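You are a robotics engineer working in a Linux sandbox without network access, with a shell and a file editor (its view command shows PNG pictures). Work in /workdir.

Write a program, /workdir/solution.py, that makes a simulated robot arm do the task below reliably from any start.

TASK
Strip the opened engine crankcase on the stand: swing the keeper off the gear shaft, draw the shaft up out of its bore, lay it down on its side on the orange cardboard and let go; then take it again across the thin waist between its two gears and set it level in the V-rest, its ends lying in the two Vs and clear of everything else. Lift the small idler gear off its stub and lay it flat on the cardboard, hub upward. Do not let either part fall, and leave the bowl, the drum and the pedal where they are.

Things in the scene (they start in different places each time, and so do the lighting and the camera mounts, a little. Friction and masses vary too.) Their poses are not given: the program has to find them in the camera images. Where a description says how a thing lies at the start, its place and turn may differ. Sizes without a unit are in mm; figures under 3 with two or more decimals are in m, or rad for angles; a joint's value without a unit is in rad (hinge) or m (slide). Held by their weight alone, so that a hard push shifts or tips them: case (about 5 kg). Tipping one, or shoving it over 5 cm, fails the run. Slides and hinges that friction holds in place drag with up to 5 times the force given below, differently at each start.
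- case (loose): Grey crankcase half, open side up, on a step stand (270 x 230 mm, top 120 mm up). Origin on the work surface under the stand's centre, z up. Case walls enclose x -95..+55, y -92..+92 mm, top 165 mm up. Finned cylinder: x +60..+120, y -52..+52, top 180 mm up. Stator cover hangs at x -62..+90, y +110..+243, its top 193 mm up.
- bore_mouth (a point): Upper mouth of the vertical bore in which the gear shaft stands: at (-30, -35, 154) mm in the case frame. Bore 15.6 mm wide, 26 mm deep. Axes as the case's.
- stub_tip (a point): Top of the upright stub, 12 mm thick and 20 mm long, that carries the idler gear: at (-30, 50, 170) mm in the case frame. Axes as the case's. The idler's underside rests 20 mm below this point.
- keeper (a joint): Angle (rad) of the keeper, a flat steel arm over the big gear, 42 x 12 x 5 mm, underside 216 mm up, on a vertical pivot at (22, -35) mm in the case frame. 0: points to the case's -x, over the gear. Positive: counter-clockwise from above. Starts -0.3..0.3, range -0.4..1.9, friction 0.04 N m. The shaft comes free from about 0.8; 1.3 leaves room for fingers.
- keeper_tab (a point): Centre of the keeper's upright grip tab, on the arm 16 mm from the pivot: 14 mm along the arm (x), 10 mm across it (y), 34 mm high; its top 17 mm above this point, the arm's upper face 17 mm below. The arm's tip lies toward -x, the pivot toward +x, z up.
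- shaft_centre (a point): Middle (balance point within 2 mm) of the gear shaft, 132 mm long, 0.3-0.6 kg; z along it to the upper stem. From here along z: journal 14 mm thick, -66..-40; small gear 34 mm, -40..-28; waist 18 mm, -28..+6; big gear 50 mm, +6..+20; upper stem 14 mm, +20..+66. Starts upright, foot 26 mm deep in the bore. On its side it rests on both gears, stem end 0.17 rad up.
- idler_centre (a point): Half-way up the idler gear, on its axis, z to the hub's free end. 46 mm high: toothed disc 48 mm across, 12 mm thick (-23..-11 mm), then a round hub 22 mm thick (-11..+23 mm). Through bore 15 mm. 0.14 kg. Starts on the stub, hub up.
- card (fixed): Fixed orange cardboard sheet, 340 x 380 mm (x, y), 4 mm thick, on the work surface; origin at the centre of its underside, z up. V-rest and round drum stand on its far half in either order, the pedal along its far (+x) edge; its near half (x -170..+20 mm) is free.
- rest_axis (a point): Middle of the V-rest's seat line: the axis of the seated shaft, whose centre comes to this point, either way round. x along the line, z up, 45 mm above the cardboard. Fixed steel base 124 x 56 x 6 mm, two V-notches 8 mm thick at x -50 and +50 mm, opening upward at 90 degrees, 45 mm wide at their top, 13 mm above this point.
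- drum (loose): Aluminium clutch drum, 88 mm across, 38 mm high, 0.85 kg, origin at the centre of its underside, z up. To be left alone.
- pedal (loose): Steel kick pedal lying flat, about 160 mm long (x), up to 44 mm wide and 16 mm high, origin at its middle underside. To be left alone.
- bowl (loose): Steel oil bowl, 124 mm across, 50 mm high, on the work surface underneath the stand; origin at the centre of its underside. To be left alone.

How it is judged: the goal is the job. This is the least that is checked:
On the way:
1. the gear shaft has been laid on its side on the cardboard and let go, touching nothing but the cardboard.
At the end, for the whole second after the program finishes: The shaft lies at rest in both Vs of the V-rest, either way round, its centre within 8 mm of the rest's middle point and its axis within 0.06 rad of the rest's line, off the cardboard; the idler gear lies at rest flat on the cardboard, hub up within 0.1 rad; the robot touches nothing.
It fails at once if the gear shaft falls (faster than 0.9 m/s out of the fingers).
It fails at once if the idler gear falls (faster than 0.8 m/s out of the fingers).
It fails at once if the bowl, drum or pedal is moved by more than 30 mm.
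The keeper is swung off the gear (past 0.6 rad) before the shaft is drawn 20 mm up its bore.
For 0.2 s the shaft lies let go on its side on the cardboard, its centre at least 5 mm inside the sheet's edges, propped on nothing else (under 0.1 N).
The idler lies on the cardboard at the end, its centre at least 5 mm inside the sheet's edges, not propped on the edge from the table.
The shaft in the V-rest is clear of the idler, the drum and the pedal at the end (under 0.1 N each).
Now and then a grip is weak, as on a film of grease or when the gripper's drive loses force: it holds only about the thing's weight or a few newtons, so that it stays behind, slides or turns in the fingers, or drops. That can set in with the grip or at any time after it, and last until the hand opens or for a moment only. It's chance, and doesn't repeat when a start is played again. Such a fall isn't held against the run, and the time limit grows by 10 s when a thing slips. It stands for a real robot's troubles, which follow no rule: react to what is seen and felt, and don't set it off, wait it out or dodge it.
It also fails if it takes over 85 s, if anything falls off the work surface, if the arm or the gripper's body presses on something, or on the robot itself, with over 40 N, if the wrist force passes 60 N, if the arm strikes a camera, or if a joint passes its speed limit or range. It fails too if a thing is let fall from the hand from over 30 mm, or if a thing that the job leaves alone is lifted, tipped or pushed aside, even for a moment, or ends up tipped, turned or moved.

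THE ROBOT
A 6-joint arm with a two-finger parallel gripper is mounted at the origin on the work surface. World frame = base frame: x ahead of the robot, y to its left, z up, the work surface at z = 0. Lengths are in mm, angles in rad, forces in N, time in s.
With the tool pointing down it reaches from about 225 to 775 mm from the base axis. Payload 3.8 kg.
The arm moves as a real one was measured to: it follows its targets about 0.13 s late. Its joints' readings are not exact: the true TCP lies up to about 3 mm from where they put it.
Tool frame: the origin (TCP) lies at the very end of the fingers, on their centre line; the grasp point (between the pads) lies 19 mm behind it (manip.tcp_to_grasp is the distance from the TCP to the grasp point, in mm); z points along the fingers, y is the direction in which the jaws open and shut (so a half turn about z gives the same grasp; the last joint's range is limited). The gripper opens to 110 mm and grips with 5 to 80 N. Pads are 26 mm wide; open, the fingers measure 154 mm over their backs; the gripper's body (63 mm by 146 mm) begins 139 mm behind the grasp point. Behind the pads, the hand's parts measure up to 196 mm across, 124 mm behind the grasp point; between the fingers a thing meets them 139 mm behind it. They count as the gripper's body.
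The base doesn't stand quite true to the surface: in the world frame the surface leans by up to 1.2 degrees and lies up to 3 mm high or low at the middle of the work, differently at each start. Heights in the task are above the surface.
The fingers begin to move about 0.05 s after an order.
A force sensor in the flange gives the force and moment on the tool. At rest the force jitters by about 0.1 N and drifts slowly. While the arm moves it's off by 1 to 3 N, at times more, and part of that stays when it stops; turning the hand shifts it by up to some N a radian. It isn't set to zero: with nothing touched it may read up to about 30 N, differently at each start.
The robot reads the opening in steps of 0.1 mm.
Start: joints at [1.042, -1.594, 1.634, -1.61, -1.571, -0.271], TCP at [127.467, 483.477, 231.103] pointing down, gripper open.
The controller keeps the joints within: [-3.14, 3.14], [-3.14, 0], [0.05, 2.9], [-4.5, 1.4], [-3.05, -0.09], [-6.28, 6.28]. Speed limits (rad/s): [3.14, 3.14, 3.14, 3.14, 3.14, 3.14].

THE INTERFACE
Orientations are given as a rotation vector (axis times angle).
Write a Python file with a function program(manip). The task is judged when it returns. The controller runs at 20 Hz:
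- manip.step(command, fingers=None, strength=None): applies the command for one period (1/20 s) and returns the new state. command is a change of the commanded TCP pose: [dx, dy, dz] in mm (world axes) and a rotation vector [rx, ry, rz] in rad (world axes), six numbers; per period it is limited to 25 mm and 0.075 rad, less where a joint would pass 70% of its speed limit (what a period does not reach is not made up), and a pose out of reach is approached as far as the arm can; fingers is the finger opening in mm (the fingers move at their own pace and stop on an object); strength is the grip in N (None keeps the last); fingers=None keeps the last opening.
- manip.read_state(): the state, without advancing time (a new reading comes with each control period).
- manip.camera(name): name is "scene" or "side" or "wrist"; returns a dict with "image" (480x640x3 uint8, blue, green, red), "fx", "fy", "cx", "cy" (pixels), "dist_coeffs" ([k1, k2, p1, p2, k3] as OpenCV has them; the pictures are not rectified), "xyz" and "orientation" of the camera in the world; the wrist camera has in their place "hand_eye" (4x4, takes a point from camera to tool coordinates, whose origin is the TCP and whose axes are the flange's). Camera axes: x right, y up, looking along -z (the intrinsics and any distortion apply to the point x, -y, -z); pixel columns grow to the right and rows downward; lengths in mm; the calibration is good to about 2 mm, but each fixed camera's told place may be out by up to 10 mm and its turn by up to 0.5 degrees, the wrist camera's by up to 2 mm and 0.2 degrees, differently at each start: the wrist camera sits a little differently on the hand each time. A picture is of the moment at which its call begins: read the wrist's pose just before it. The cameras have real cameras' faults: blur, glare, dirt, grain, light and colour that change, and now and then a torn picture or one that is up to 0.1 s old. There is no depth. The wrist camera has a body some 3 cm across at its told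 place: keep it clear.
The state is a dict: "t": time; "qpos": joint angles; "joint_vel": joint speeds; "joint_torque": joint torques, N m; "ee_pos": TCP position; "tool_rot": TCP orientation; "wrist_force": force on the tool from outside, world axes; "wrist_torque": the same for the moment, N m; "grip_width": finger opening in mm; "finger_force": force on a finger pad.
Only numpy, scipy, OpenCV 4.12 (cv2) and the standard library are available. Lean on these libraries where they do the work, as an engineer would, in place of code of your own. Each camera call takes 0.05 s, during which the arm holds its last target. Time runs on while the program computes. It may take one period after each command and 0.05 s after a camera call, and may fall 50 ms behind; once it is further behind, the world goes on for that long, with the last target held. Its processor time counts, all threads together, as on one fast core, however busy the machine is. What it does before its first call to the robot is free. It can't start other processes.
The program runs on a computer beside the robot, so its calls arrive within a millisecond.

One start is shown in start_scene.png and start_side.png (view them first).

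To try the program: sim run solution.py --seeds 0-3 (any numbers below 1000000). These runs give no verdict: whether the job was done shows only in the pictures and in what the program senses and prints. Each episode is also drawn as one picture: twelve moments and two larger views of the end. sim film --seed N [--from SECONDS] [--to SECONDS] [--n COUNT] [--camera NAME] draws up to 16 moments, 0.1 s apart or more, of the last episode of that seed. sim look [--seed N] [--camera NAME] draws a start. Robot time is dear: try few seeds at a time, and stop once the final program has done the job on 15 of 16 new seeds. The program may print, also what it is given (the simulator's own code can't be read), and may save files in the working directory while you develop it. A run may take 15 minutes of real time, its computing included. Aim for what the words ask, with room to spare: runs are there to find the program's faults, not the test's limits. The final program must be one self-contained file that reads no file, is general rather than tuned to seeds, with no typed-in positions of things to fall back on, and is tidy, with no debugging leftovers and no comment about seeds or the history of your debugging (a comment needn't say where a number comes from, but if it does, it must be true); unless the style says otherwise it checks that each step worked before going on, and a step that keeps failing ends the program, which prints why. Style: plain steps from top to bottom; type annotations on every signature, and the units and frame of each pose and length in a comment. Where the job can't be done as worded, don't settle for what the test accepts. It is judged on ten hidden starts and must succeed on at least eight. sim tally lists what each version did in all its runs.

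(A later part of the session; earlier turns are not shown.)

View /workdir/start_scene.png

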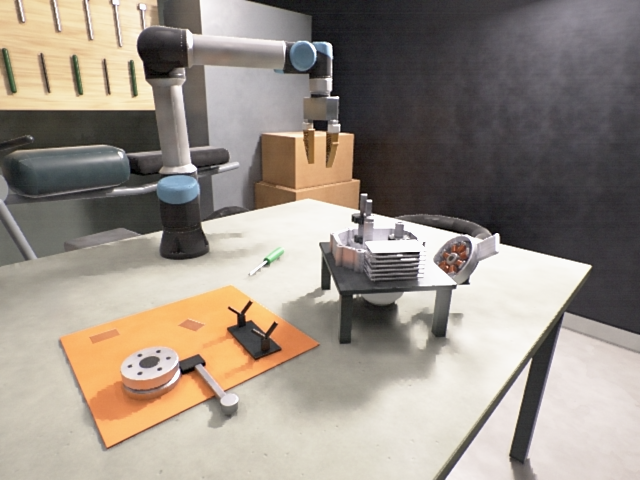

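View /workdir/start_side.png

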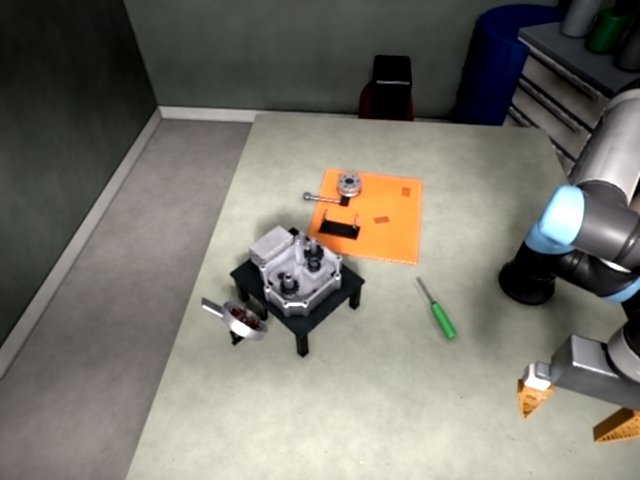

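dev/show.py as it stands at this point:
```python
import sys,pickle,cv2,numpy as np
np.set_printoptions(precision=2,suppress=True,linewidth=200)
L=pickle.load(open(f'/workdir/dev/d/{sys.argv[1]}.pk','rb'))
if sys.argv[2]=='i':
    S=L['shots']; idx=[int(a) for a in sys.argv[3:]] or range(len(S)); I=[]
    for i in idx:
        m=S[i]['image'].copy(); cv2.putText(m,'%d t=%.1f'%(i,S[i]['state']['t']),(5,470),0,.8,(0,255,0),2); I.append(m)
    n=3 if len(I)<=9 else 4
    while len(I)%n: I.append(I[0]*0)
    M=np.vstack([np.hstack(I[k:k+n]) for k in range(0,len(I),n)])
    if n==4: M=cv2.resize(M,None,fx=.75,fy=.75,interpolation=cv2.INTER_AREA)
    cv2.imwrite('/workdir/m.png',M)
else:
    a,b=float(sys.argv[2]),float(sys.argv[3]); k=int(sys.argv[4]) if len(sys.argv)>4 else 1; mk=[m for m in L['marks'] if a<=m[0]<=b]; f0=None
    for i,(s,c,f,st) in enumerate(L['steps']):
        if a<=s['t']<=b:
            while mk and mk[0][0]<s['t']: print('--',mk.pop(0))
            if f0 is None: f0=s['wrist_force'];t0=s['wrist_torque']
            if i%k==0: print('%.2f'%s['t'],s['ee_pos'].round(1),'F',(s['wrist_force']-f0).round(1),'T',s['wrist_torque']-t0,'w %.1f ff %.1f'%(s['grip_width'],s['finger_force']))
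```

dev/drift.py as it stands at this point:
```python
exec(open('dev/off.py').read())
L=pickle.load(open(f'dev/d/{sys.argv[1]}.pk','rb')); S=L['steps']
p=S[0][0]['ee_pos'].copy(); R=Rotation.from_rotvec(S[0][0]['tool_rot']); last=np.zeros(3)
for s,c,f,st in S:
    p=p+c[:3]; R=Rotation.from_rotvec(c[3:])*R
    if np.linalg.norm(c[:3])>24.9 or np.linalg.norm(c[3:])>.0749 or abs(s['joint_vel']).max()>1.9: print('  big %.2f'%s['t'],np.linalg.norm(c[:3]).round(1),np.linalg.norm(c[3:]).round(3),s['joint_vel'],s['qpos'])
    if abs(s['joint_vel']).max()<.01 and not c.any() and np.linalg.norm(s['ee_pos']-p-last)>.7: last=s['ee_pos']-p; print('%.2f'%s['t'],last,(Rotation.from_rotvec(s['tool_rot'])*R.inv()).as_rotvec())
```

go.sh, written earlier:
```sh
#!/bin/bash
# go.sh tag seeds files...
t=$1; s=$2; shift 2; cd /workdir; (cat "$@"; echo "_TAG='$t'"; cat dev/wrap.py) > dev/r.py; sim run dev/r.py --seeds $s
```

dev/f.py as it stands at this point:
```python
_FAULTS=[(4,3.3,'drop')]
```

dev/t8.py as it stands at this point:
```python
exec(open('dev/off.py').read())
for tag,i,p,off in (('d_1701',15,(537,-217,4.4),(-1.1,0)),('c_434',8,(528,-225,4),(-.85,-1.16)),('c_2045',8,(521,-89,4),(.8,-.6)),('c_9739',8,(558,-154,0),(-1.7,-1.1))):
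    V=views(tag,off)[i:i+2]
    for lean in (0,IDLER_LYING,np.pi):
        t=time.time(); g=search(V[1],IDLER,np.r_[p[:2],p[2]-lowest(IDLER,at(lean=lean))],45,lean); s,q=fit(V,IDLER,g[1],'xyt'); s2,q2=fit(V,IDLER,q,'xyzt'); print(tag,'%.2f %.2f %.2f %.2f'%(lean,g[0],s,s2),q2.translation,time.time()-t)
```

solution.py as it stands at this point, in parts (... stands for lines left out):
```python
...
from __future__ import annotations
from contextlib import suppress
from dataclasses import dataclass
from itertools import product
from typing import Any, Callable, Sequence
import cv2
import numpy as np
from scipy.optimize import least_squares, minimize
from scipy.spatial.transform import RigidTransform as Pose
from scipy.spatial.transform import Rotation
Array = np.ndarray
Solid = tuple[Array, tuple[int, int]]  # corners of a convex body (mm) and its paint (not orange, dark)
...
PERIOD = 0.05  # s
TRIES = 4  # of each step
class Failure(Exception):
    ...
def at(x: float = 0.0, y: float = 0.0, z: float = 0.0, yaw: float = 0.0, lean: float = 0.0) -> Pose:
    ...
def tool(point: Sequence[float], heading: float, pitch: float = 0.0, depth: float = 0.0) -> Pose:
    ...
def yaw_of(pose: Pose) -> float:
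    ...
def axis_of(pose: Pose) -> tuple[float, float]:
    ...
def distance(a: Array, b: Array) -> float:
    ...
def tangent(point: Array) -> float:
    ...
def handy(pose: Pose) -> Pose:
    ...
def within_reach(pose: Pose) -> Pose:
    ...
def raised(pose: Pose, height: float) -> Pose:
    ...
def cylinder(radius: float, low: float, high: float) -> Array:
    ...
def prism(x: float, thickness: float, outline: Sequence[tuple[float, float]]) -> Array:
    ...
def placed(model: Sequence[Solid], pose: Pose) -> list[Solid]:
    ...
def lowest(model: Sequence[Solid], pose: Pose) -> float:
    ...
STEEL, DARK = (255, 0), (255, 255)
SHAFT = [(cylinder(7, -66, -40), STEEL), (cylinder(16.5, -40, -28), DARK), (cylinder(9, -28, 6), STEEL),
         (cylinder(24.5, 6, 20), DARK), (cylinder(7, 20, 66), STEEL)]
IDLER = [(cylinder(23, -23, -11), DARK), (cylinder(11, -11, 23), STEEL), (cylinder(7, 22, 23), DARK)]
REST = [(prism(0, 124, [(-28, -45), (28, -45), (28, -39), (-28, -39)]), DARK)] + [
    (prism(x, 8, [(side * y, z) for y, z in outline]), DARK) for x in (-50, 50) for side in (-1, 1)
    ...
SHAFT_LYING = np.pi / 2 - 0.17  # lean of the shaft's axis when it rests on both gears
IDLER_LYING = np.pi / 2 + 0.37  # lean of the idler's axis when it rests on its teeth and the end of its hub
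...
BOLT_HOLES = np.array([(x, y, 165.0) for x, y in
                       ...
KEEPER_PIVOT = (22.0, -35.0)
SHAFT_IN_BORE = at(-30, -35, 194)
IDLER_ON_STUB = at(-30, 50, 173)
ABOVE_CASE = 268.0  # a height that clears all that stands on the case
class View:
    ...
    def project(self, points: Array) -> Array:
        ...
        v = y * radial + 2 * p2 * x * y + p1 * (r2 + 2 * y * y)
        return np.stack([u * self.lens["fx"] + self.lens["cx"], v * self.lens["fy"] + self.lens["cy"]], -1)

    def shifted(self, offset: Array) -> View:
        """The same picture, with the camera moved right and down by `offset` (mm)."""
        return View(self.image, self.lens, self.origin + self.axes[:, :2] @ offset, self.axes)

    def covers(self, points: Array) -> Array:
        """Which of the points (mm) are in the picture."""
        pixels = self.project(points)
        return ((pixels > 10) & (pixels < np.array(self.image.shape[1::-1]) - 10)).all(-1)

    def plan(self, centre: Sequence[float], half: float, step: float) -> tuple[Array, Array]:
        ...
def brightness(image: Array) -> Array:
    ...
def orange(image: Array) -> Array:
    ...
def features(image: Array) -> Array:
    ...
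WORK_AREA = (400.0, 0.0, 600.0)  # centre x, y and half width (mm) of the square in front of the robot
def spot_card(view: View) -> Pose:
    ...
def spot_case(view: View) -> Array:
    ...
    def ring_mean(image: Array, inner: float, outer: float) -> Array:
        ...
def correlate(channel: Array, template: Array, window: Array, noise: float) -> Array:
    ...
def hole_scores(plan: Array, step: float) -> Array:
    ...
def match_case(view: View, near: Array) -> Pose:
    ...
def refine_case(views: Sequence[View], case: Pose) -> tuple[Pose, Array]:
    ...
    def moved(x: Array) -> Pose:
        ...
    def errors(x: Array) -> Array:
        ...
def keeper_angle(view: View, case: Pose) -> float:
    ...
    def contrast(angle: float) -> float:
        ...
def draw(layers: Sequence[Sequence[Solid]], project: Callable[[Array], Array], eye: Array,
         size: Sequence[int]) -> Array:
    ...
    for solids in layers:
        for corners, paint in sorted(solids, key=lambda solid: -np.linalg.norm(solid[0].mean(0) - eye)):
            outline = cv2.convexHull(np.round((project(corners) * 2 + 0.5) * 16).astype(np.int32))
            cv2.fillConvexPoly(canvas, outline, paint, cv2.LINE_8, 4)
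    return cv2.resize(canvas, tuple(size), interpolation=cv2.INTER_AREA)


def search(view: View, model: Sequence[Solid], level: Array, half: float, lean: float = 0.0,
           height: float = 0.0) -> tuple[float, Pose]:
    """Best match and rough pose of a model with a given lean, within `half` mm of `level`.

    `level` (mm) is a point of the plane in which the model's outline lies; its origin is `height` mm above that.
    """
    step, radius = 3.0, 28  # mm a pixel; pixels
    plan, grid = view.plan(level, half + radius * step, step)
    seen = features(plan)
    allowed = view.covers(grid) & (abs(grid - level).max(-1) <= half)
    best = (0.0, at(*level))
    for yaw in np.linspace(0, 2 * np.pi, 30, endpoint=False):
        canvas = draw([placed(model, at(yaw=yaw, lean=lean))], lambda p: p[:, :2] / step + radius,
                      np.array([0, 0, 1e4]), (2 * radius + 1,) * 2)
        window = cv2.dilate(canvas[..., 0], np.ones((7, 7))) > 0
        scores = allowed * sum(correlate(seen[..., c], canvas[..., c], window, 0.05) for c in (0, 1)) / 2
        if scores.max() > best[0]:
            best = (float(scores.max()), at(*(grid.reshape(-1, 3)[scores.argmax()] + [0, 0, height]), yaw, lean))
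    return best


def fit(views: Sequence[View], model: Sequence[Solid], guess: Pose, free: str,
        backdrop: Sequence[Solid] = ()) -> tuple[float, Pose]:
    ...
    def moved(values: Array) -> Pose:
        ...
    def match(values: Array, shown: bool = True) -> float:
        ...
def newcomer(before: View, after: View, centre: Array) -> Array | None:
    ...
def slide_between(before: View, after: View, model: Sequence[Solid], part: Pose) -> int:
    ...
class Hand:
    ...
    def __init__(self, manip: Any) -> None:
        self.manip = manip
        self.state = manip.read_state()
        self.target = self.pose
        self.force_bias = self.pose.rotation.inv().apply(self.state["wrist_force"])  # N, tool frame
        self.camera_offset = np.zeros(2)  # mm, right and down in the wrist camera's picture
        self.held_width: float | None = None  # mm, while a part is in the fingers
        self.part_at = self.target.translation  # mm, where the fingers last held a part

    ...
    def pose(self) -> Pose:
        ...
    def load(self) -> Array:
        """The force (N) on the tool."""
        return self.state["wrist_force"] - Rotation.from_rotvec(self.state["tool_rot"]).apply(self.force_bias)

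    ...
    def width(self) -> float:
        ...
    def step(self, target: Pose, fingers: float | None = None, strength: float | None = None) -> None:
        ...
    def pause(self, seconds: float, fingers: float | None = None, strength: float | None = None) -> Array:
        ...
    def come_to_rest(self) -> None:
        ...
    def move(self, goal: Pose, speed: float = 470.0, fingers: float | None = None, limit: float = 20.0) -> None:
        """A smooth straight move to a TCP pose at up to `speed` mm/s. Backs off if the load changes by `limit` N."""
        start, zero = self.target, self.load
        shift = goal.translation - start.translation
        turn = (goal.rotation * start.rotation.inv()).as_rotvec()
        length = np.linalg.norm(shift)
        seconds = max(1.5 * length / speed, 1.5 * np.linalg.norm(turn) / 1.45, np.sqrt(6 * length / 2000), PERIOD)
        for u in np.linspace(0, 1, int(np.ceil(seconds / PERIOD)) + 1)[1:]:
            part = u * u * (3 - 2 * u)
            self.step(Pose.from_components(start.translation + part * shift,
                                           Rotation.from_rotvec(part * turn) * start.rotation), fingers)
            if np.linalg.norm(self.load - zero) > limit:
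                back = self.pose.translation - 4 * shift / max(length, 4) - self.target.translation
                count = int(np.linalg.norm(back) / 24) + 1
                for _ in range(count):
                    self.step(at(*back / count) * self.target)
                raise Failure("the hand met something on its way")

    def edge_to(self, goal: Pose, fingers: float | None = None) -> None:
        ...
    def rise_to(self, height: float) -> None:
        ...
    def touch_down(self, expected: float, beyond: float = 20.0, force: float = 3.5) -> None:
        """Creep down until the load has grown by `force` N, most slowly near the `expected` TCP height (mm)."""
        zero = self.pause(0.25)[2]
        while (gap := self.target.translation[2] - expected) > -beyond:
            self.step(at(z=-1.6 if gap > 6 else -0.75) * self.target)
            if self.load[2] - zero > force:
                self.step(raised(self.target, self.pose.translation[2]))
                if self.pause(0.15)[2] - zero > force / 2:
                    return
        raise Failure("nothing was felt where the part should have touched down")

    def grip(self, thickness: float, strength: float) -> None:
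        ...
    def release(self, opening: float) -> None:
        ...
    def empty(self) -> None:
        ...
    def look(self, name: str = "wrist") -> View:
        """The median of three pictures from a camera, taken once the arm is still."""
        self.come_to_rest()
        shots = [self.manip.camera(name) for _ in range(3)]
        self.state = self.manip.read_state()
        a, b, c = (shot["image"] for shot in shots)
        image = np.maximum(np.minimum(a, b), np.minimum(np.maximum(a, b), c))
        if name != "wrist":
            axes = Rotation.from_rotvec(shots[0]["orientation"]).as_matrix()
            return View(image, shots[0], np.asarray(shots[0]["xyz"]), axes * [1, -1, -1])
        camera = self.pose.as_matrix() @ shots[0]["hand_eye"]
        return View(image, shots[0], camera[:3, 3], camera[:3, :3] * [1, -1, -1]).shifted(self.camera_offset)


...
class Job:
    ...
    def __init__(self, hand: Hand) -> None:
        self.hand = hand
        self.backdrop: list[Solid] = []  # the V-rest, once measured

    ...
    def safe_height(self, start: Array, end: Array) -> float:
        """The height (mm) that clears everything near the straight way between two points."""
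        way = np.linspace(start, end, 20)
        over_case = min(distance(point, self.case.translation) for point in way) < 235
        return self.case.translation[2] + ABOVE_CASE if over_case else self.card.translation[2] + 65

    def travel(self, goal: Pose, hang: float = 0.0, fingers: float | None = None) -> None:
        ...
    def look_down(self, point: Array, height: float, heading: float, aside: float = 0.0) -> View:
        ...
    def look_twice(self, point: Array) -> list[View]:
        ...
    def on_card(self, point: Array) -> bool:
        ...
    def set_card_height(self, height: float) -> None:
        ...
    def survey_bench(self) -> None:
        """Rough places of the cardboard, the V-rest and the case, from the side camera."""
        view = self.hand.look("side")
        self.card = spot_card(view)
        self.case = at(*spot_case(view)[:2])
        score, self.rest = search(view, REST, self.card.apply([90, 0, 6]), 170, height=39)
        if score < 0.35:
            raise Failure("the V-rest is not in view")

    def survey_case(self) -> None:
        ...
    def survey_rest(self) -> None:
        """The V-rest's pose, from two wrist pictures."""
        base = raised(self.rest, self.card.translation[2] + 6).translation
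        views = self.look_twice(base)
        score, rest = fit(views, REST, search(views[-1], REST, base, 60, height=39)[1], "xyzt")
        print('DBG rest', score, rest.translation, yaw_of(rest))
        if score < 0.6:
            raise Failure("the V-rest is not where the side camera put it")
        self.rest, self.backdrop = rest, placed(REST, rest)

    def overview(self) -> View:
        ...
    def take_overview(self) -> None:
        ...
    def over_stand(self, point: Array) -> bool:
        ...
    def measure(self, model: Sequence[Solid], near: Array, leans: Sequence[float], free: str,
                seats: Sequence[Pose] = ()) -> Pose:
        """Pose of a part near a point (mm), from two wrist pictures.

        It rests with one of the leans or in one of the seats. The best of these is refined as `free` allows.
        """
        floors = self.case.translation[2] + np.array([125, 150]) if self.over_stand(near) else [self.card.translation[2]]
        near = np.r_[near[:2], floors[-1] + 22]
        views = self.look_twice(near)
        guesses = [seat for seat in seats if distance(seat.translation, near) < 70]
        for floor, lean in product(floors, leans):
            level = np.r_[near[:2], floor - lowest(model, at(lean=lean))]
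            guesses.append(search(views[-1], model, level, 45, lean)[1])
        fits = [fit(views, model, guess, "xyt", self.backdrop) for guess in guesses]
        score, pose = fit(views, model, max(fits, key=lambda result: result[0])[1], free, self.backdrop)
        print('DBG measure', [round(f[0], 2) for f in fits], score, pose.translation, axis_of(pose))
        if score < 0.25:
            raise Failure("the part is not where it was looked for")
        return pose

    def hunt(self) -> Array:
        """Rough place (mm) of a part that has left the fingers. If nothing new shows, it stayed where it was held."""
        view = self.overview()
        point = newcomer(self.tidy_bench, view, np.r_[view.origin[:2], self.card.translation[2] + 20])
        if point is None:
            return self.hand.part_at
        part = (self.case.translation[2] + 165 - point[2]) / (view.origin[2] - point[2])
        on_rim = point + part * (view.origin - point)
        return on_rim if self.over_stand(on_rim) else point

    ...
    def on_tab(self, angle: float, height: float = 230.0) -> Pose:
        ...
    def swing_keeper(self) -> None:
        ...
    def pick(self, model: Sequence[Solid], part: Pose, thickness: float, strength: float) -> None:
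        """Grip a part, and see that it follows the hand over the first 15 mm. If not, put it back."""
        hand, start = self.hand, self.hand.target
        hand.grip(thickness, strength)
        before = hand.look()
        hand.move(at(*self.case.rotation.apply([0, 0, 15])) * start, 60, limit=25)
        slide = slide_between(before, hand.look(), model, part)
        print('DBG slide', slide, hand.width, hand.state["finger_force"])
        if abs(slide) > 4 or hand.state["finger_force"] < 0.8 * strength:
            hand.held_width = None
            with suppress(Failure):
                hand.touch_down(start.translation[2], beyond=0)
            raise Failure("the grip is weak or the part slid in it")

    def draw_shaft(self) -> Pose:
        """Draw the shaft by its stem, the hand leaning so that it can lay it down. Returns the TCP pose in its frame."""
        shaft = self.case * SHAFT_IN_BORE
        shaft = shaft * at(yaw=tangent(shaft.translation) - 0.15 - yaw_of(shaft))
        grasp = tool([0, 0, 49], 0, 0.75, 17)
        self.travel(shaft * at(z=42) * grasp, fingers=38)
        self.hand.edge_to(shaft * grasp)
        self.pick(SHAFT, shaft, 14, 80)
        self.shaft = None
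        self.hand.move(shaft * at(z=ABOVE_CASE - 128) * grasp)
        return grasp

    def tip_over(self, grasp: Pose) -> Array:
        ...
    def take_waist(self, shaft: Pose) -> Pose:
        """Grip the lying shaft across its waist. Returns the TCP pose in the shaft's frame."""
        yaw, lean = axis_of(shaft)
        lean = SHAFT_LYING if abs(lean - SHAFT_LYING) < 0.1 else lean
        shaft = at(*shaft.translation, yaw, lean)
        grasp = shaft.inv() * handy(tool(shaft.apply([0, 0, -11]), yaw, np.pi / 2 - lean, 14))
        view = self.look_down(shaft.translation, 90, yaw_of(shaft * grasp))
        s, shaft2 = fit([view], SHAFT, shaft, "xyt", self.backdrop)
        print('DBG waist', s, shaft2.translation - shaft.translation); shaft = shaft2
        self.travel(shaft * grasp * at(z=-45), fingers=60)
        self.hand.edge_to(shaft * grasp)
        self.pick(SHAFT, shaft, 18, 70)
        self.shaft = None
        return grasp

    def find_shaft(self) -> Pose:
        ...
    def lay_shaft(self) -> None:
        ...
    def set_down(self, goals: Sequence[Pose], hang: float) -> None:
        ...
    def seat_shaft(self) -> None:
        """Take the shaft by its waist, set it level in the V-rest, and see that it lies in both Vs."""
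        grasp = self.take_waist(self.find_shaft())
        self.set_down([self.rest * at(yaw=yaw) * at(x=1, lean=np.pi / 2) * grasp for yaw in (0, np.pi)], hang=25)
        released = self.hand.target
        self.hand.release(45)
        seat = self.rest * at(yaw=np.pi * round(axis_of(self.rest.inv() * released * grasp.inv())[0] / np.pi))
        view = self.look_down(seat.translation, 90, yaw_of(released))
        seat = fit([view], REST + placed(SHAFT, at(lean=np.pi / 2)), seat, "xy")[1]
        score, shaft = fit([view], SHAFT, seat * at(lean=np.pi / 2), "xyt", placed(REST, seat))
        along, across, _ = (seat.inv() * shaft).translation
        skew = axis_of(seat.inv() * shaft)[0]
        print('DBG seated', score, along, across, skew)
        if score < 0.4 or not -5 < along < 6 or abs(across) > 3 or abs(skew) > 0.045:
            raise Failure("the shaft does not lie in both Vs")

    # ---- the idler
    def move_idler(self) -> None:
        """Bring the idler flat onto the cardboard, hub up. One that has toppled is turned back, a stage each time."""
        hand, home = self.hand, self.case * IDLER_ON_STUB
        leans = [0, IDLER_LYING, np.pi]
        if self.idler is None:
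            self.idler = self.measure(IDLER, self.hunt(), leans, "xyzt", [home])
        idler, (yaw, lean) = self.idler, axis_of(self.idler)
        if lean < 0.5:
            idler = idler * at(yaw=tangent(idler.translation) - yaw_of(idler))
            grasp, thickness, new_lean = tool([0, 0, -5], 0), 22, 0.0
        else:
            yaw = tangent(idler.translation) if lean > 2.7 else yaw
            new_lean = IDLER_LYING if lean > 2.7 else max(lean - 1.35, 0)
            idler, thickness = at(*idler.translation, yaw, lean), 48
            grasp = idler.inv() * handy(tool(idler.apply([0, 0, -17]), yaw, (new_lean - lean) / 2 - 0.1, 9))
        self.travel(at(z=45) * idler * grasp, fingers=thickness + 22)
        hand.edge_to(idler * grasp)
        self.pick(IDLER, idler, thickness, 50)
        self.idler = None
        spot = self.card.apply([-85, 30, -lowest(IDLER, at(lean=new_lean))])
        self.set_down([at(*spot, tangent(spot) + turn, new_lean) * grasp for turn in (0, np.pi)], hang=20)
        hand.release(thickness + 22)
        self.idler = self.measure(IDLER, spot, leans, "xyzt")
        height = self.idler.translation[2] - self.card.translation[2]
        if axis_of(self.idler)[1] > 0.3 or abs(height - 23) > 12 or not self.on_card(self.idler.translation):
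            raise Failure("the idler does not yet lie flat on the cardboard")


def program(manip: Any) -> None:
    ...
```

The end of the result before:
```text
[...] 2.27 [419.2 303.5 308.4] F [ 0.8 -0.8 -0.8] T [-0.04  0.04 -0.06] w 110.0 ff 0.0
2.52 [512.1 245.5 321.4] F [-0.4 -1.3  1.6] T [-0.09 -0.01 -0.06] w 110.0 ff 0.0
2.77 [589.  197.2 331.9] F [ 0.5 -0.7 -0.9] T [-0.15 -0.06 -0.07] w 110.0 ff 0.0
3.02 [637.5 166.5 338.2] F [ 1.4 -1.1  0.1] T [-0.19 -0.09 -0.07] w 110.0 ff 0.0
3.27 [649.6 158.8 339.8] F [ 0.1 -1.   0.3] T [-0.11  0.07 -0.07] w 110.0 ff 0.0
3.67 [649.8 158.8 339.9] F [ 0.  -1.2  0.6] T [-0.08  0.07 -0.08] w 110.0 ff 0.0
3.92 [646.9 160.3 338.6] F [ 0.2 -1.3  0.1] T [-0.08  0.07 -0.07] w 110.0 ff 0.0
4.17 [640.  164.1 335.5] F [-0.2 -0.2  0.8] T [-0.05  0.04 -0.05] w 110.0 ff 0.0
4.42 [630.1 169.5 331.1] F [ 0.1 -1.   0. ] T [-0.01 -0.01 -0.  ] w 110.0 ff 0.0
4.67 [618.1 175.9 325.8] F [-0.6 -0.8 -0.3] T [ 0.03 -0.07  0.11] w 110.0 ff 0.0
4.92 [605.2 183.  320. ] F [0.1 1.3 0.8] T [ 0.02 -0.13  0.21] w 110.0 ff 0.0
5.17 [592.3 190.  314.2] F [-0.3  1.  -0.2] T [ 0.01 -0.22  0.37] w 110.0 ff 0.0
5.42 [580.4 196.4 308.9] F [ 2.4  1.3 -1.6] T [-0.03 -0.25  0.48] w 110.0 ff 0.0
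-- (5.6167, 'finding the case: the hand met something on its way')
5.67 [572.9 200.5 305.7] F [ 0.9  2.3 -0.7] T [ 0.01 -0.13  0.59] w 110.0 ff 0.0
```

```bash
cd /workdir; python3 - <<'E'
exec(open('dev/ed.py').read())
s=open('solution.py').read()
s=cut(s,"        self.force_bias =","        self.camera_offset","")
s=cut(s,'        """The force (N) on the tool."""',"    @property\n    def width",'''        """The force (N) on the tool. It has an unknown offset, so only its changes mean anything."""
        return np.asarray(self.state["wrist_force"])

''')
s=sub(s,"> limit:\n","> limit + 6 * part * np.linalg.norm(turn):  # turning shifts the offset\n")
open('solution.py','w').write(s)
E
rm dev/d/g_3493.pk; echo "_FAULTS=[(4,3.3,'drop')]" > dev/f.py; dev/go.sh g 10-12 solution.py dev/f.py
```

```text
seed 10: stopped at 85.00 s: out of time (85.0 s, 2.05 s of it while the program computed)
  peaks (forces smoothed over 0.04 s; joint_speed as a share of its limit): {'wrist_N': 23.16, 'joint_speed': 0.64}
  printed:
    6.7 DBG case [628.999 187.436   0.543] [ 0.004  0.008 -0.57 ] [ 0.516 -0.839] -0.1599999999999998
    17.5 DBG slide 0 10.125 79.98755155596882
    24.2 DBG floor 4.339848817296115 2.627846923179736 0.0
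    27.6 DBG measure [0.73] 0.7371333837509155 [ 483.592 -225.414   23.489] (-1.474285338572678, 1.4318932191717932)
    29.9 DBG rest 0.8472687602043152 [ 642.418 -305.427   43.067] -0.05684453674351339
    31.1 DBG waist 0.7314854860305786 [0.222 1.518 0.   ]
    34.6 DBG slide 0 14.0 70.07384664786514
    38.9 DBG down [0.169 0.82  0.193]
    40.7 DBG seated 0.7661185264587402 0.29724835921592785 -0.4075547440337459 -0.003297073379568861
    48.7 DBG slide 0 18.5 49.97664573833447
    50.6 INJECT drop [ 492.3   -136.83   288.485]
    51.0 moving the idler: the part slipped out of the fingers
    54.3 DBG newcomer 0.23330854 [ 545.113 -312.598   21.489]
    58.6 DBG measure [0.41, 0.49, 0.49] 0.49540242552757263 [ 532.584 -321.457   21.992] (-2.600457744379593, 1.9407963267948967)
    62.5 DBG slide 0 42.0 49.958888941348505
    65.7 DBG down [ 0.386 -0.418 23.034]
seed 11: ran (72.71 s, 3.81 s of it while the program computed)
  peaks (forces smoothed over 0.04 s; joint_speed as a share of its limit): {'wrist_N': 8.38, 'joint_speed': 0.69}
  printed:
    6.1 DBG case [456.932 204.31   -5.92 ] [-0.001 -0.008 -0.28 ] [-2.614 -1.401] -0.19999999999999984
    16.8 DBG slide 0 10.125 79.97908668592572
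    23.5 DBG floor 0.2976874449885685 -1.1675447702715651 0.0
    27.0 DBG measure [0.75] 0.7531958818435669 [ 365.509 -256.838   21.566] (-1.6840482021742997, 1.4300158852297002)
    29.2 DBG rest 0.8365291953086853 [ 512.124 -349.573   45.127] 3.0344464202273964
    30.4 DBG waist 0.7365103960037231 [0.318 1.18  0.   ]
    34.0 DBG slide 0 14.0 69.80940009030746
    38.0 DBG down [0.036 0.795 1.107]
    39.9 DBG seated 0.79529869556427 0.9408205028531711 -0.5400346541841827 0.0022420212252218367
    48.0 DBG slide 0 18.5 49.98936778046527
    49.9 INJECT drop [ 383.147 -139.974  282.021]
    50.3 moving the idler: the part slipped out of the fingers
    53.0 DBG newcomer 0.12379201 [ 439.651 -309.383   19.566]
    57.1 DBG measure [0.0, 0.0, 0.0] 0.0 [ 457.651 -318.383   22.566] (0.0, 0.0)
    57.1 moving the idler: the part is not where it was looked for
    60.1 DBG newcomer 0.12137889 [ 439.73  -309.351   19.566]
    64.3 DBG measure [0.0, 0.0, 0.0] 0.0 [ 457.73  -318.351   22.566] (0.0, 0.0)
    64.3 moving the idler: the part is not where it was looked for
    67.3 DBG newcomer 0.123878844 [ 439.721 -309.347   19.566]
    71.4 DBG measure [0.0, 0.0, 0.0] 0.0 [ 457.721 -318.347   22.566] (0.0, 0.0)
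    71.4 moving the idler: the part is not where it was looked for
    71.4 Stopped: moving the idler failed 4 times.
    log g_407
seed 12: ran (67.64 s, 2.64 s of it while the program computed)
  peaks (forces smoothed over 0.04 s; joint_speed as a share of its limit): {'wrist_N': 16.91, 'joint_speed': 0.56}
  printed:
    5.9 DBG case [501.05  189.429  -0.023] [-0.003 -0.009 -0.045] [-0.569  0.761] 0.26000000000000056
    15.7 DBG slide 0 10.0 79.96963778045028
    22.3 DBG floor 6.414572694048374 5.553549163980274 0.0
    25.6 DBG measure [0.74] 0.7437825202941895 [ 474.859 -161.78    28.061] (-1.6537179058751916, 1.4585318359040438)
    28.0 DBG rest 0.859490156173706 [ 625.419 -254.567   52.722] -0.08591467739670045
    29.2 DBG waist 0.7479218244552612 [0.006 1.427 0.   ]
    32.8 DBG slide 0 14.0 69.99993816018105
    36.7 DBG down [0.18  0.72  1.709]
    38.6 DBG seated 0.836057186126709 0.3119944373911494 -0.37629910973160463 0.0035325538700428784
    46.3 DBG slide -1 18.375 49.984609396715314
    48.2 INJECT drop [ 478.232 -115.947  284.555]
    48.7 moving the idler: the part slipped out of the fingers
    52.2 DBG newcomer 0.3477987 [ 575.803 -142.402   26.061]
    56.4 DBG measure [0.73, 0.45, 0.56] 0.7288128733634949 [ 585.147 -142.257   30.753] (0.0, 0.0)
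    59.7 DBG slide 0 18.5 49.9934983595449
    62.8 DBG down [ 0.381 -0.189  0.167]
    66.3 DBG measure [0.73, 0.61, 0.61] 0.7318309545516968 [ 479.252 -118.576   28.245] (0.0, 0.0)
    66.3 Done: the shaft is in the V-rest and the idler on the cardboard.
    log g_7206
seed 10 drawn, picture: /workdir/pics/film_24_10.png
seed 11 drawn, picture: /workdir/pics/film_24_11.png
seed 12 drawn, picture: /workdir/pics/film_24_12.png
3 run
```

```bash
cd /workdir; sim film --seed 10 --from 57 --to 72 --n 16 --camera wrist; python3 dev/show.py g_407 i -5 -4 -3 -2 -1; python3 dev/drift.py g_407 | head -20;python3 dev/drift.py f_2471 | head
```

View /workdir/m.png

```bash
cd /workdir; ls -t pics | head -3
```

```text
picture: /workdir/pics/part_1_10.png
16.63 [-0.152  0.129 -0.675] [ 0.     0.001 -0.   ]
21.13 [ 0.016 -0.059  0.025] [-0. -0. -0.]
33.88 [-0.252  0.364 -0.518] [ 0.001  0.001 -0.   ]
39.58 [ 0.287 -0.103 -0.111] [-0. -0. -0.]
  big 51.95 14.9 0.071 [ 0.512 -0.033 -0.474  0.505  0.     1.924] [-0.644 -1.832  1.553 -1.292 -1.571 -1.107]
  big 52.00 14.6 0.069 [ 0.526 -0.01  -0.498  0.502  0.001  1.939] [-0.618 -1.833  1.529 -1.267 -1.571 -1.01 ]
  big 52.05 14.0 0.067 [ 0.531  0.019 -0.513  0.493  0.001  1.923] [-0.591 -1.833  1.504 -1.242 -1.571 -0.913]
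  big 53.45 20.4 0.069 [-0.819 -0.104  0.557 -0.45   0.001 -2.019] [-0.573 -1.835  1.427 -1.163 -1.571 -0.655]
  big 53.50 21.0 0.071 [-0.839 -0.068  0.551 -0.48  -0.    -2.103] [-0.615 -1.84   1.455 -1.186 -1.571 -0.759]
  big 53.55 21.3 0.072 [-0.841 -0.029  0.531 -0.504 -0.002 -2.146] [-0.657 -1.842  1.482 -1.211 -1.571 -0.866]
  big 53.60 21.3 0.072 [-0.831  0.02   0.507 -0.528 -0.001 -2.166] [-0.699 -1.842  1.508 -1.237 -1.571 -0.974]
  big 53.65 21.0 0.071 [-0.814  0.069  0.476 -0.547 -0.002 -2.174] [-0.74  -1.84   1.533 -1.264 -1.571 -1.083]
  big 53.70 20.4 0.069 [-0.794  0.122  0.442 -0.56  -0.    -2.165] [-0.78  -1.835  1.556 -1.292 -1.571 -1.193]
  big 53.75 19.5 0.066 [-0.751  0.17   0.396 -0.566  0.002 -2.12 ] [-0.819 -1.828  1.577 -1.32  -1.571 -1.301]
  big 53.80 18.3 0.062 [-0.7    0.211  0.352 -0.559  0.    -2.031] [-0.855 -1.818  1.595 -1.348 -1.571 -1.405]
  big 53.85 16.8 0.057 [-0.641  0.242  0.3   -0.54  -0.002 -1.917] [-0.888 -1.807  1.612 -1.376 -1.571 -1.505]
56.05 [0.284 2.564 1.282] [ 0.    0.   -0.01]
  big 59.06 22.3 0.066 [ 0.625 -0.411 -0.155  0.555  0.     1.923] [-0.758 -1.711  1.46  -1.319 -1.571 -1.168]
  big 59.11 21.8 0.064 [ 0.667 -0.363 -0.201  0.563  0.001  1.962] [-0.726 -1.731  1.451 -1.291 -1.571 -1.071]
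  big 59.16 21.0 0.062 [ 0.697 -0.308 -0.245  0.557 -0.     1.976] [-0.691 -1.747  1.44  -1.263 -1.571 -0.972]
16.45 [-0.216  0.078 -0.801] [ 0.     0.001 -0.   ]
18.95 [-0.001  0.097  0.026] [ 0. -0. -0.]
  big 22.45 23.1 0.055 [-0.899 -0.497  1.049 -0.55  -0.003 -1.934] [-0.364 -1.743  1.492 -1.319 -1.571 -0.583]
  big 22.50 23.3 0.055 [-0.941 -0.465  1.014 -0.556 -0.003 -2.002] [-0.41  -1.767  1.543 -1.347 -1.571 -0.682]
  big 22.55 23.3 0.055 [-0.972 -0.422  0.978 -0.562  0.001 -2.048] [-0.458 -1.789  1.593 -1.375 -1.571 -0.784]
  big 22.60 23.1 0.055 [-0.996 -0.369  0.937 -0.569 -0.002 -2.077] [-0.507 -1.809  1.641 -1.403 -1.571 -0.888]
  big 22.65 22.8 0.054 [-1.007 -0.312  0.887 -0.574  0.    -2.087] [-0.557 -1.826  1.687 -1.432 -1.571 -0.993]
  big 22.70 22.2 0.053 [-1.003 -0.254  0.835 -0.578 -0.    -2.078] [-0.607 -1.84   1.73  -1.46  -1.571 -1.098]
  big 22.75 21.5 0.051 [-0.984 -0.19   0.773 -0.581 -0.001 -2.044] [-0.657 -1.852  1.77  -1.489 -1.571 -1.202]
  big 22.80 20.6 0.049 [-0.958 -0.129  0.709 -0.585 -0.001 -1.988] [-0.706 -1.86   1.807 -1.519 -1.571 -1.303]
```

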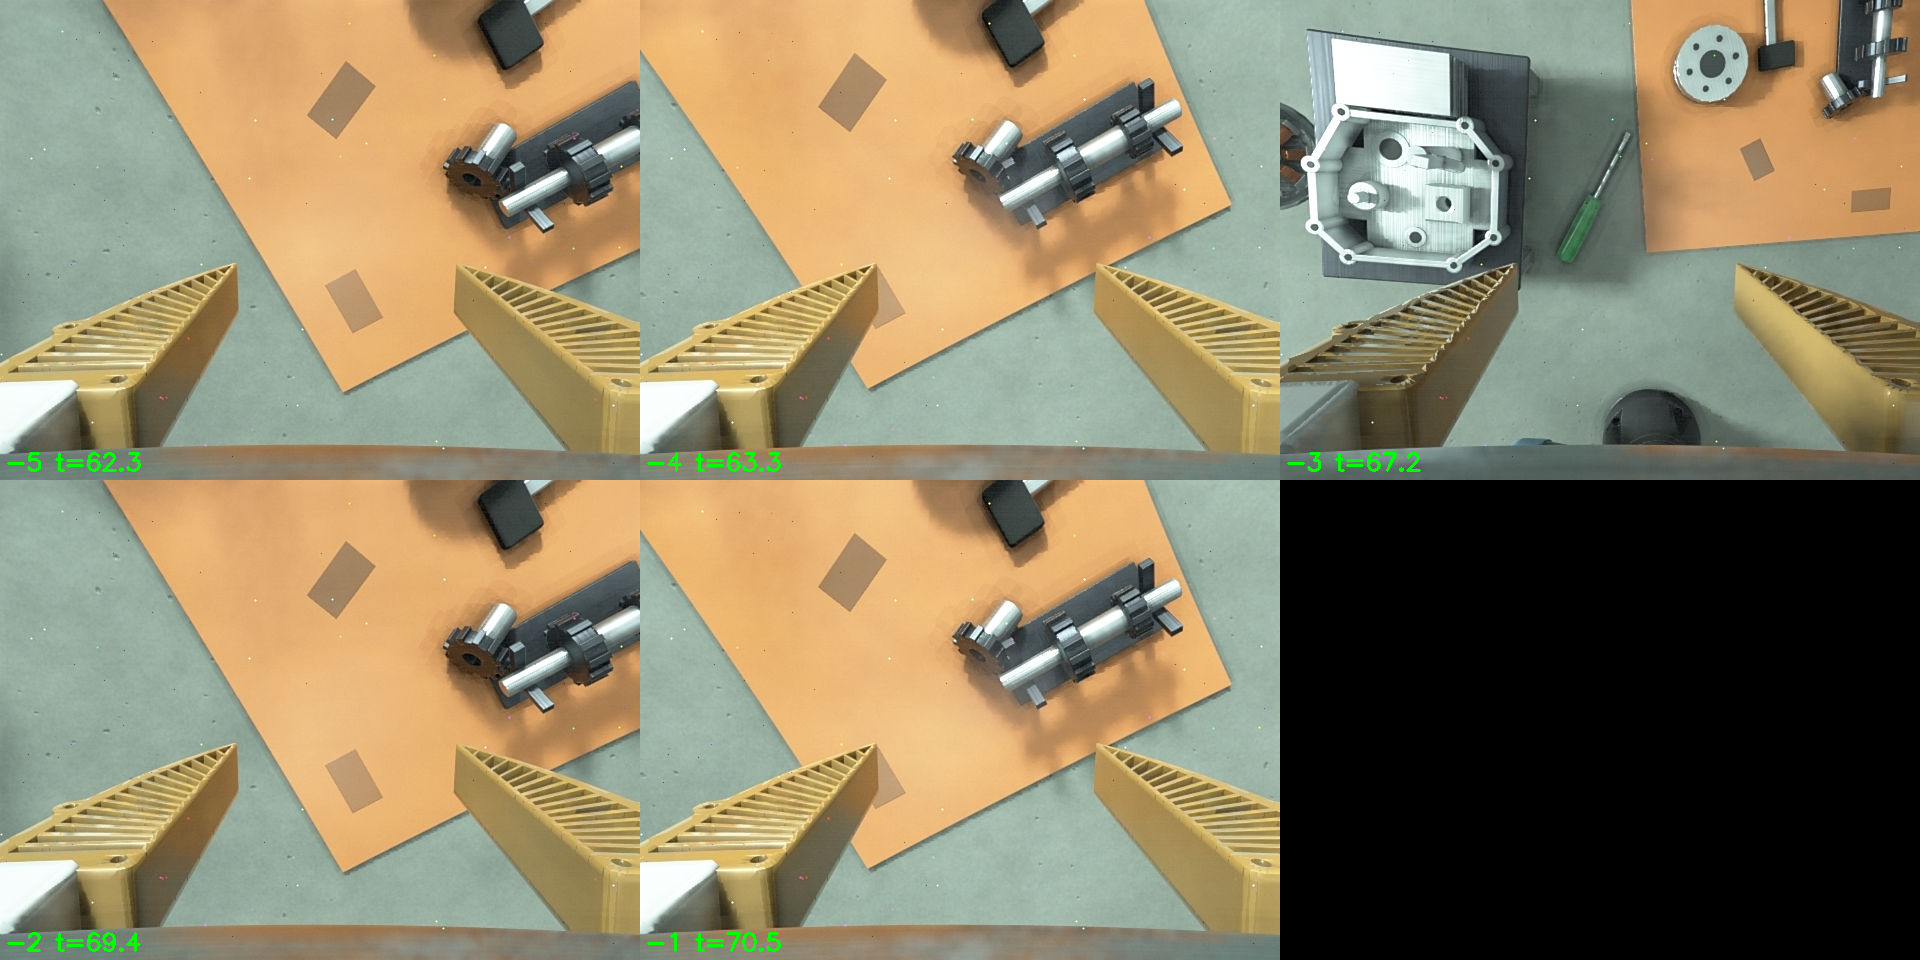

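```text
part_1_10.png
film_24_12.png
film_24_11.png
```

View /workdir/pics/part_1_10.png

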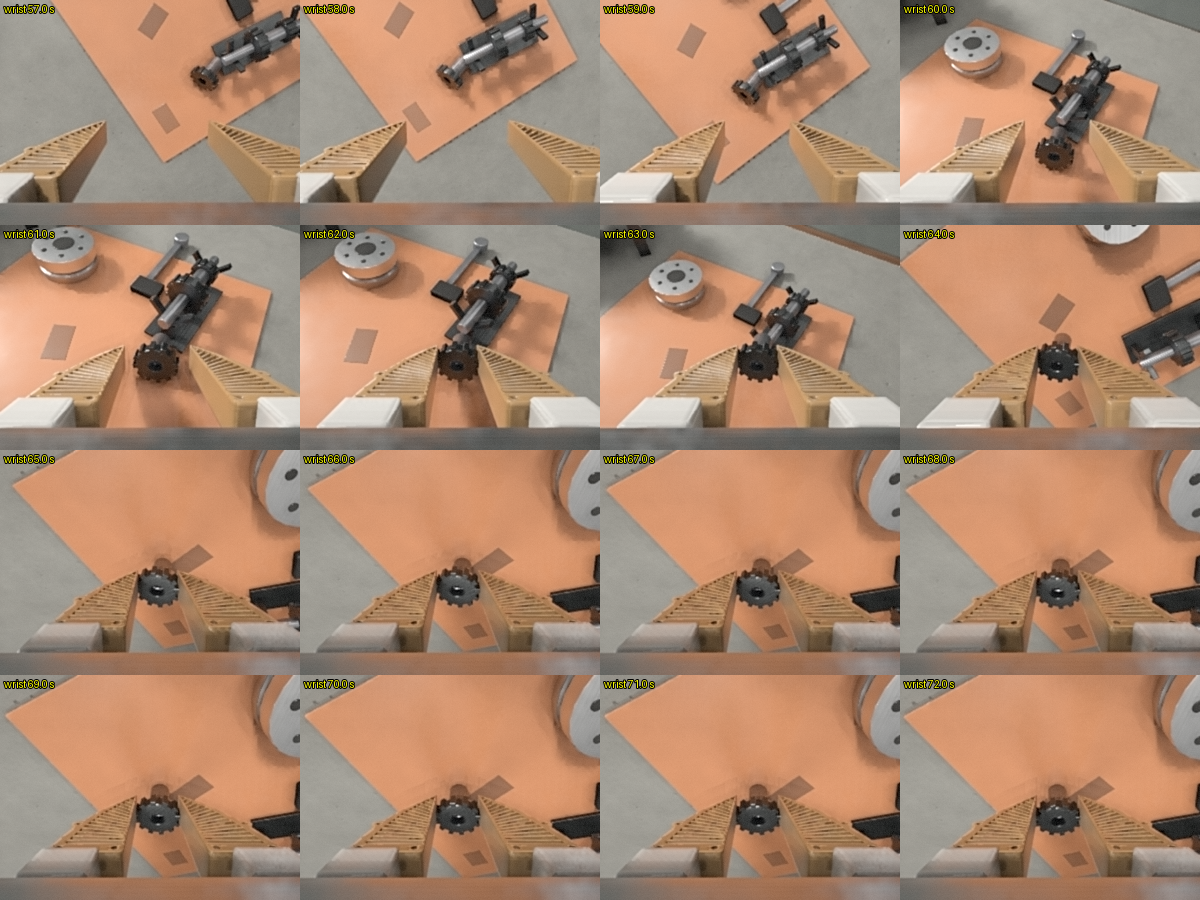

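```bash
cd /workdir; python3 - <<'E'
exec(open('dev/ed.py').read())
s=open('solution.py').read()
s=cut(s,"def search(","def fit(",'''def search(view: View, model: Sequence[Solid], level: Array, half: float, lean: float = 0.0, height: float = 0.0,
           backdrop: Sequence[Solid] = ()) -> list[tuple[float, Pose]]:
    """Matches (up to 1) and rough poses of a model with a given lean, within `half` mm of `level`; the best first.

    `level` (mm) is a point of the plane in which the model's outline lies; its origin is `height` mm above that.
    The backdrop is left out of the picture.
    """
    step, radius = 3.0, 28  # mm a pixel; pixels
    plan, grid = view.plan(level, half + radius * step, step)
    seen = features(plan)
    corner = grid[0, 0, :2]
    hidden = draw([backdrop], lambda p: (view.slide_to(p, level[2])[:, :2] - corner) / step, view.origin, plan.shape[:2])
    seen[hidden[..., 0] > 0] = np.median(seen, (0, 1))
    allowed = view.covers(grid) & (abs(grid - level).max(-1) <= half)
    found = []
    for yaw in np.linspace(0, 2 * np.pi, 30, endpoint=False):
        canvas = draw([placed(model, at(yaw=yaw, lean=lean))], lambda p: p[:, :2] / step + radius,
                      np.array([0, 0, 1e4]), (2 * radius + 1,) * 2)
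        window = cv2.dilate(canvas[..., 0], np.ones((7, 7))) > 0
        scores = allowed * sum(correlate(seen[..., c], canvas[..., c], window, 0.05) for c in (0, 1)) / 2
        found.append((float(scores.max()), at(*(grid.reshape(-1, 3)[scores.argmax()] + [0, 0, height]), yaw, lean)))
        if model is not REST and np.sin(lean) < 0.01:  # a round part that stands looks the same at every turn
            break
    peaks = [match for i, match in enumerate(found) if match[0] >= max(found[i - 1][0], found[(i + 1) % len(found)][0])]
    return sorted(peaks, key=lambda match: -match[0])


''')
s=sub(s,"    def covers(self",'''    def slide_to(self, points: Array, height: float) -> Array:
        """The points (mm) moved along their lines of sight to a height (mm)."""
        rays = points - self.origin
        return self.origin + rays * (height - self.origin[2]) / rays[..., 2:]

    def covers(self''')
s=cut(s,"        part = (self.case.translation[2] + 165 - point[2])","        return on_rim if","        on_rim = view.slide_to(point, self.case.translation[2] + 165)\n")
s=sub(s,"170, height=39)","170, height=39)[0]")
s=sub(s,"60, height=39)[1]","60, height=39)[0][1]")
s=sub(s,"            guesses.append(search(views[-1], model, level, 45, lean)[1])\n",'''            found = search(views[-1], model, level, 45, lean, backdrop=self.backdrop)
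            guesses += [pose for score, pose in found[:3] if score >= 0.8 * found[0][0]]
''')
s=sub(s,'''        zero = self.pause(0.25)[2]
''','''        zero, touches = self.pause(0.25)[2], 0
''')
s=sub(s,'''                if self.pause(0.15)[2] - zero > force / 2:
''','''                touches += 1
                if self.pause(0.15)[2] - zero > force / 2 or touches == 3:  # a single jolt may be noise
''')
s=sub(s,'''        seconds = max(1.5 * length / speed, 1.5 * np.linalg.norm(turn) / 1.45, np.sqrt(6 * length / 2000), PERIOD)
''','''        angle = np.linalg.norm(turn)
        wrist_turn = angle + length / 400  # the last joint also undoes the base's swing
        seconds = max(1.5 * max(length / speed, angle / 1.45, wrist_turn / 2.1), np.sqrt(6 * length / 2000), PERIOD)
''')
s=sub(s,"6 * part * np.linalg.norm(turn):","6 * part * angle:")
s=sub(s,"self.card.translation[2] + 65","self.card.translation[2] + 80")
s=s.replace("hang=25)","hang=10)")
s=sub(s,'''        view = self.overview()
        point''','''        near, self.near = self.near, None
        if near is not None:
            return near
        view = self.overview()
        point''')
s=sub(s,"  # the V-rest, once measured\n","  # the V-rest once measured, and the shaft once in it\n        self.near: Array | None = None  # mm, where a part was left by a grip that failed before it was carried off\n")
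s=sub(s,'''        self.hand.edge_to(shaft * grasp)
        self.pick(SHAFT, shaft, 18, 70)
        self.shaft = None
''','''        self.shaft, self.near = None, shaft.translation
        self.hand.edge_to(shaft * grasp)
        self.pick(SHAFT, shaft, 18, 70)
''')
s=sub(s,'''            raise Failure("the grip is weak or the part slid in it")
''','''            raise Failure("the grip is weak or the part slid in it")
        self.near = None
''')
s=sub(s,'''        hand.edge_to(idler * grasp)
''','''        if distance(idler.translation, home.translation) > 1:  # off its stub, a failed grip can shift it
            self.idler, self.near = None, idler.translation
        hand.edge_to(idler * grasp)
''')
s=sub(s,'''            raise Failure("the shaft does not lie in both Vs")
''','''            raise Failure("the shaft does not lie in both Vs")
        self.backdrop += placed(SHAFT, shaft)
''')
s=sub(s,'''        fits = [fit(views, model, guess, "xyt", self.backdrop) for guess in guesses]
''','''        fits = [fit(views, model, guess, "xyt", self.backdrop) for guess in guesses]
''')
open('solution.py','w').write(s)
E
cat > dev/t11.py <<'E'
exec(open('dev/off.py').read())
V=views('g_407',(-2.6,-1.4))[-2:]
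rest=at(512.124,-349.573,45.127,3.0344); B=placed(REST,rest)+placed(SHAFT,rest*at(lean=np.pi/2))
out=[]
for lean in (0,IDLER_LYING,np.pi):
    f=search(V[1],IDLER,np.r_[439.7,-309.3,-lowest(IDLER,at(lean=lean))],45,lean,backdrop=B)
    for sc,p in f[:3]:
        s,q=fit(V,IDLER,p,'xyt',B); print(lean,sc,s,q.translation,axis_of(q)); out.append(overlay(V[1],IDLER,q,3,380))
cv2.imwrite('m.png',np.hstack(out))
E
python3 dev/t11.py
```

View /workdir/m.png

```text
0 0.38382488489151 0.0 [ 442.7 -315.3   23. ] (0.0, 0.0)
1.9407963267948967 0.6229222416877747 0.6829293966293335 [ 462.533 -310.817   18.573] (0.3343045860830053, 1.9407963267948964)
1.9407963267948967 0.5340644717216492 0.5585803389549255 [ 432.36  -319.808   18.573] (-2.846671305950487, 1.9407963267948964)
1.9407963267948967 0.38846731185913086 0.0 [ 442.7   -321.3     18.573] (-1.6755160819145574, 1.9407963267948967)
3.141592653589793 0.44524508714675903 0.0 [ 442.7 -315.3   23. ] (0.0, 3.141592653589793)
```

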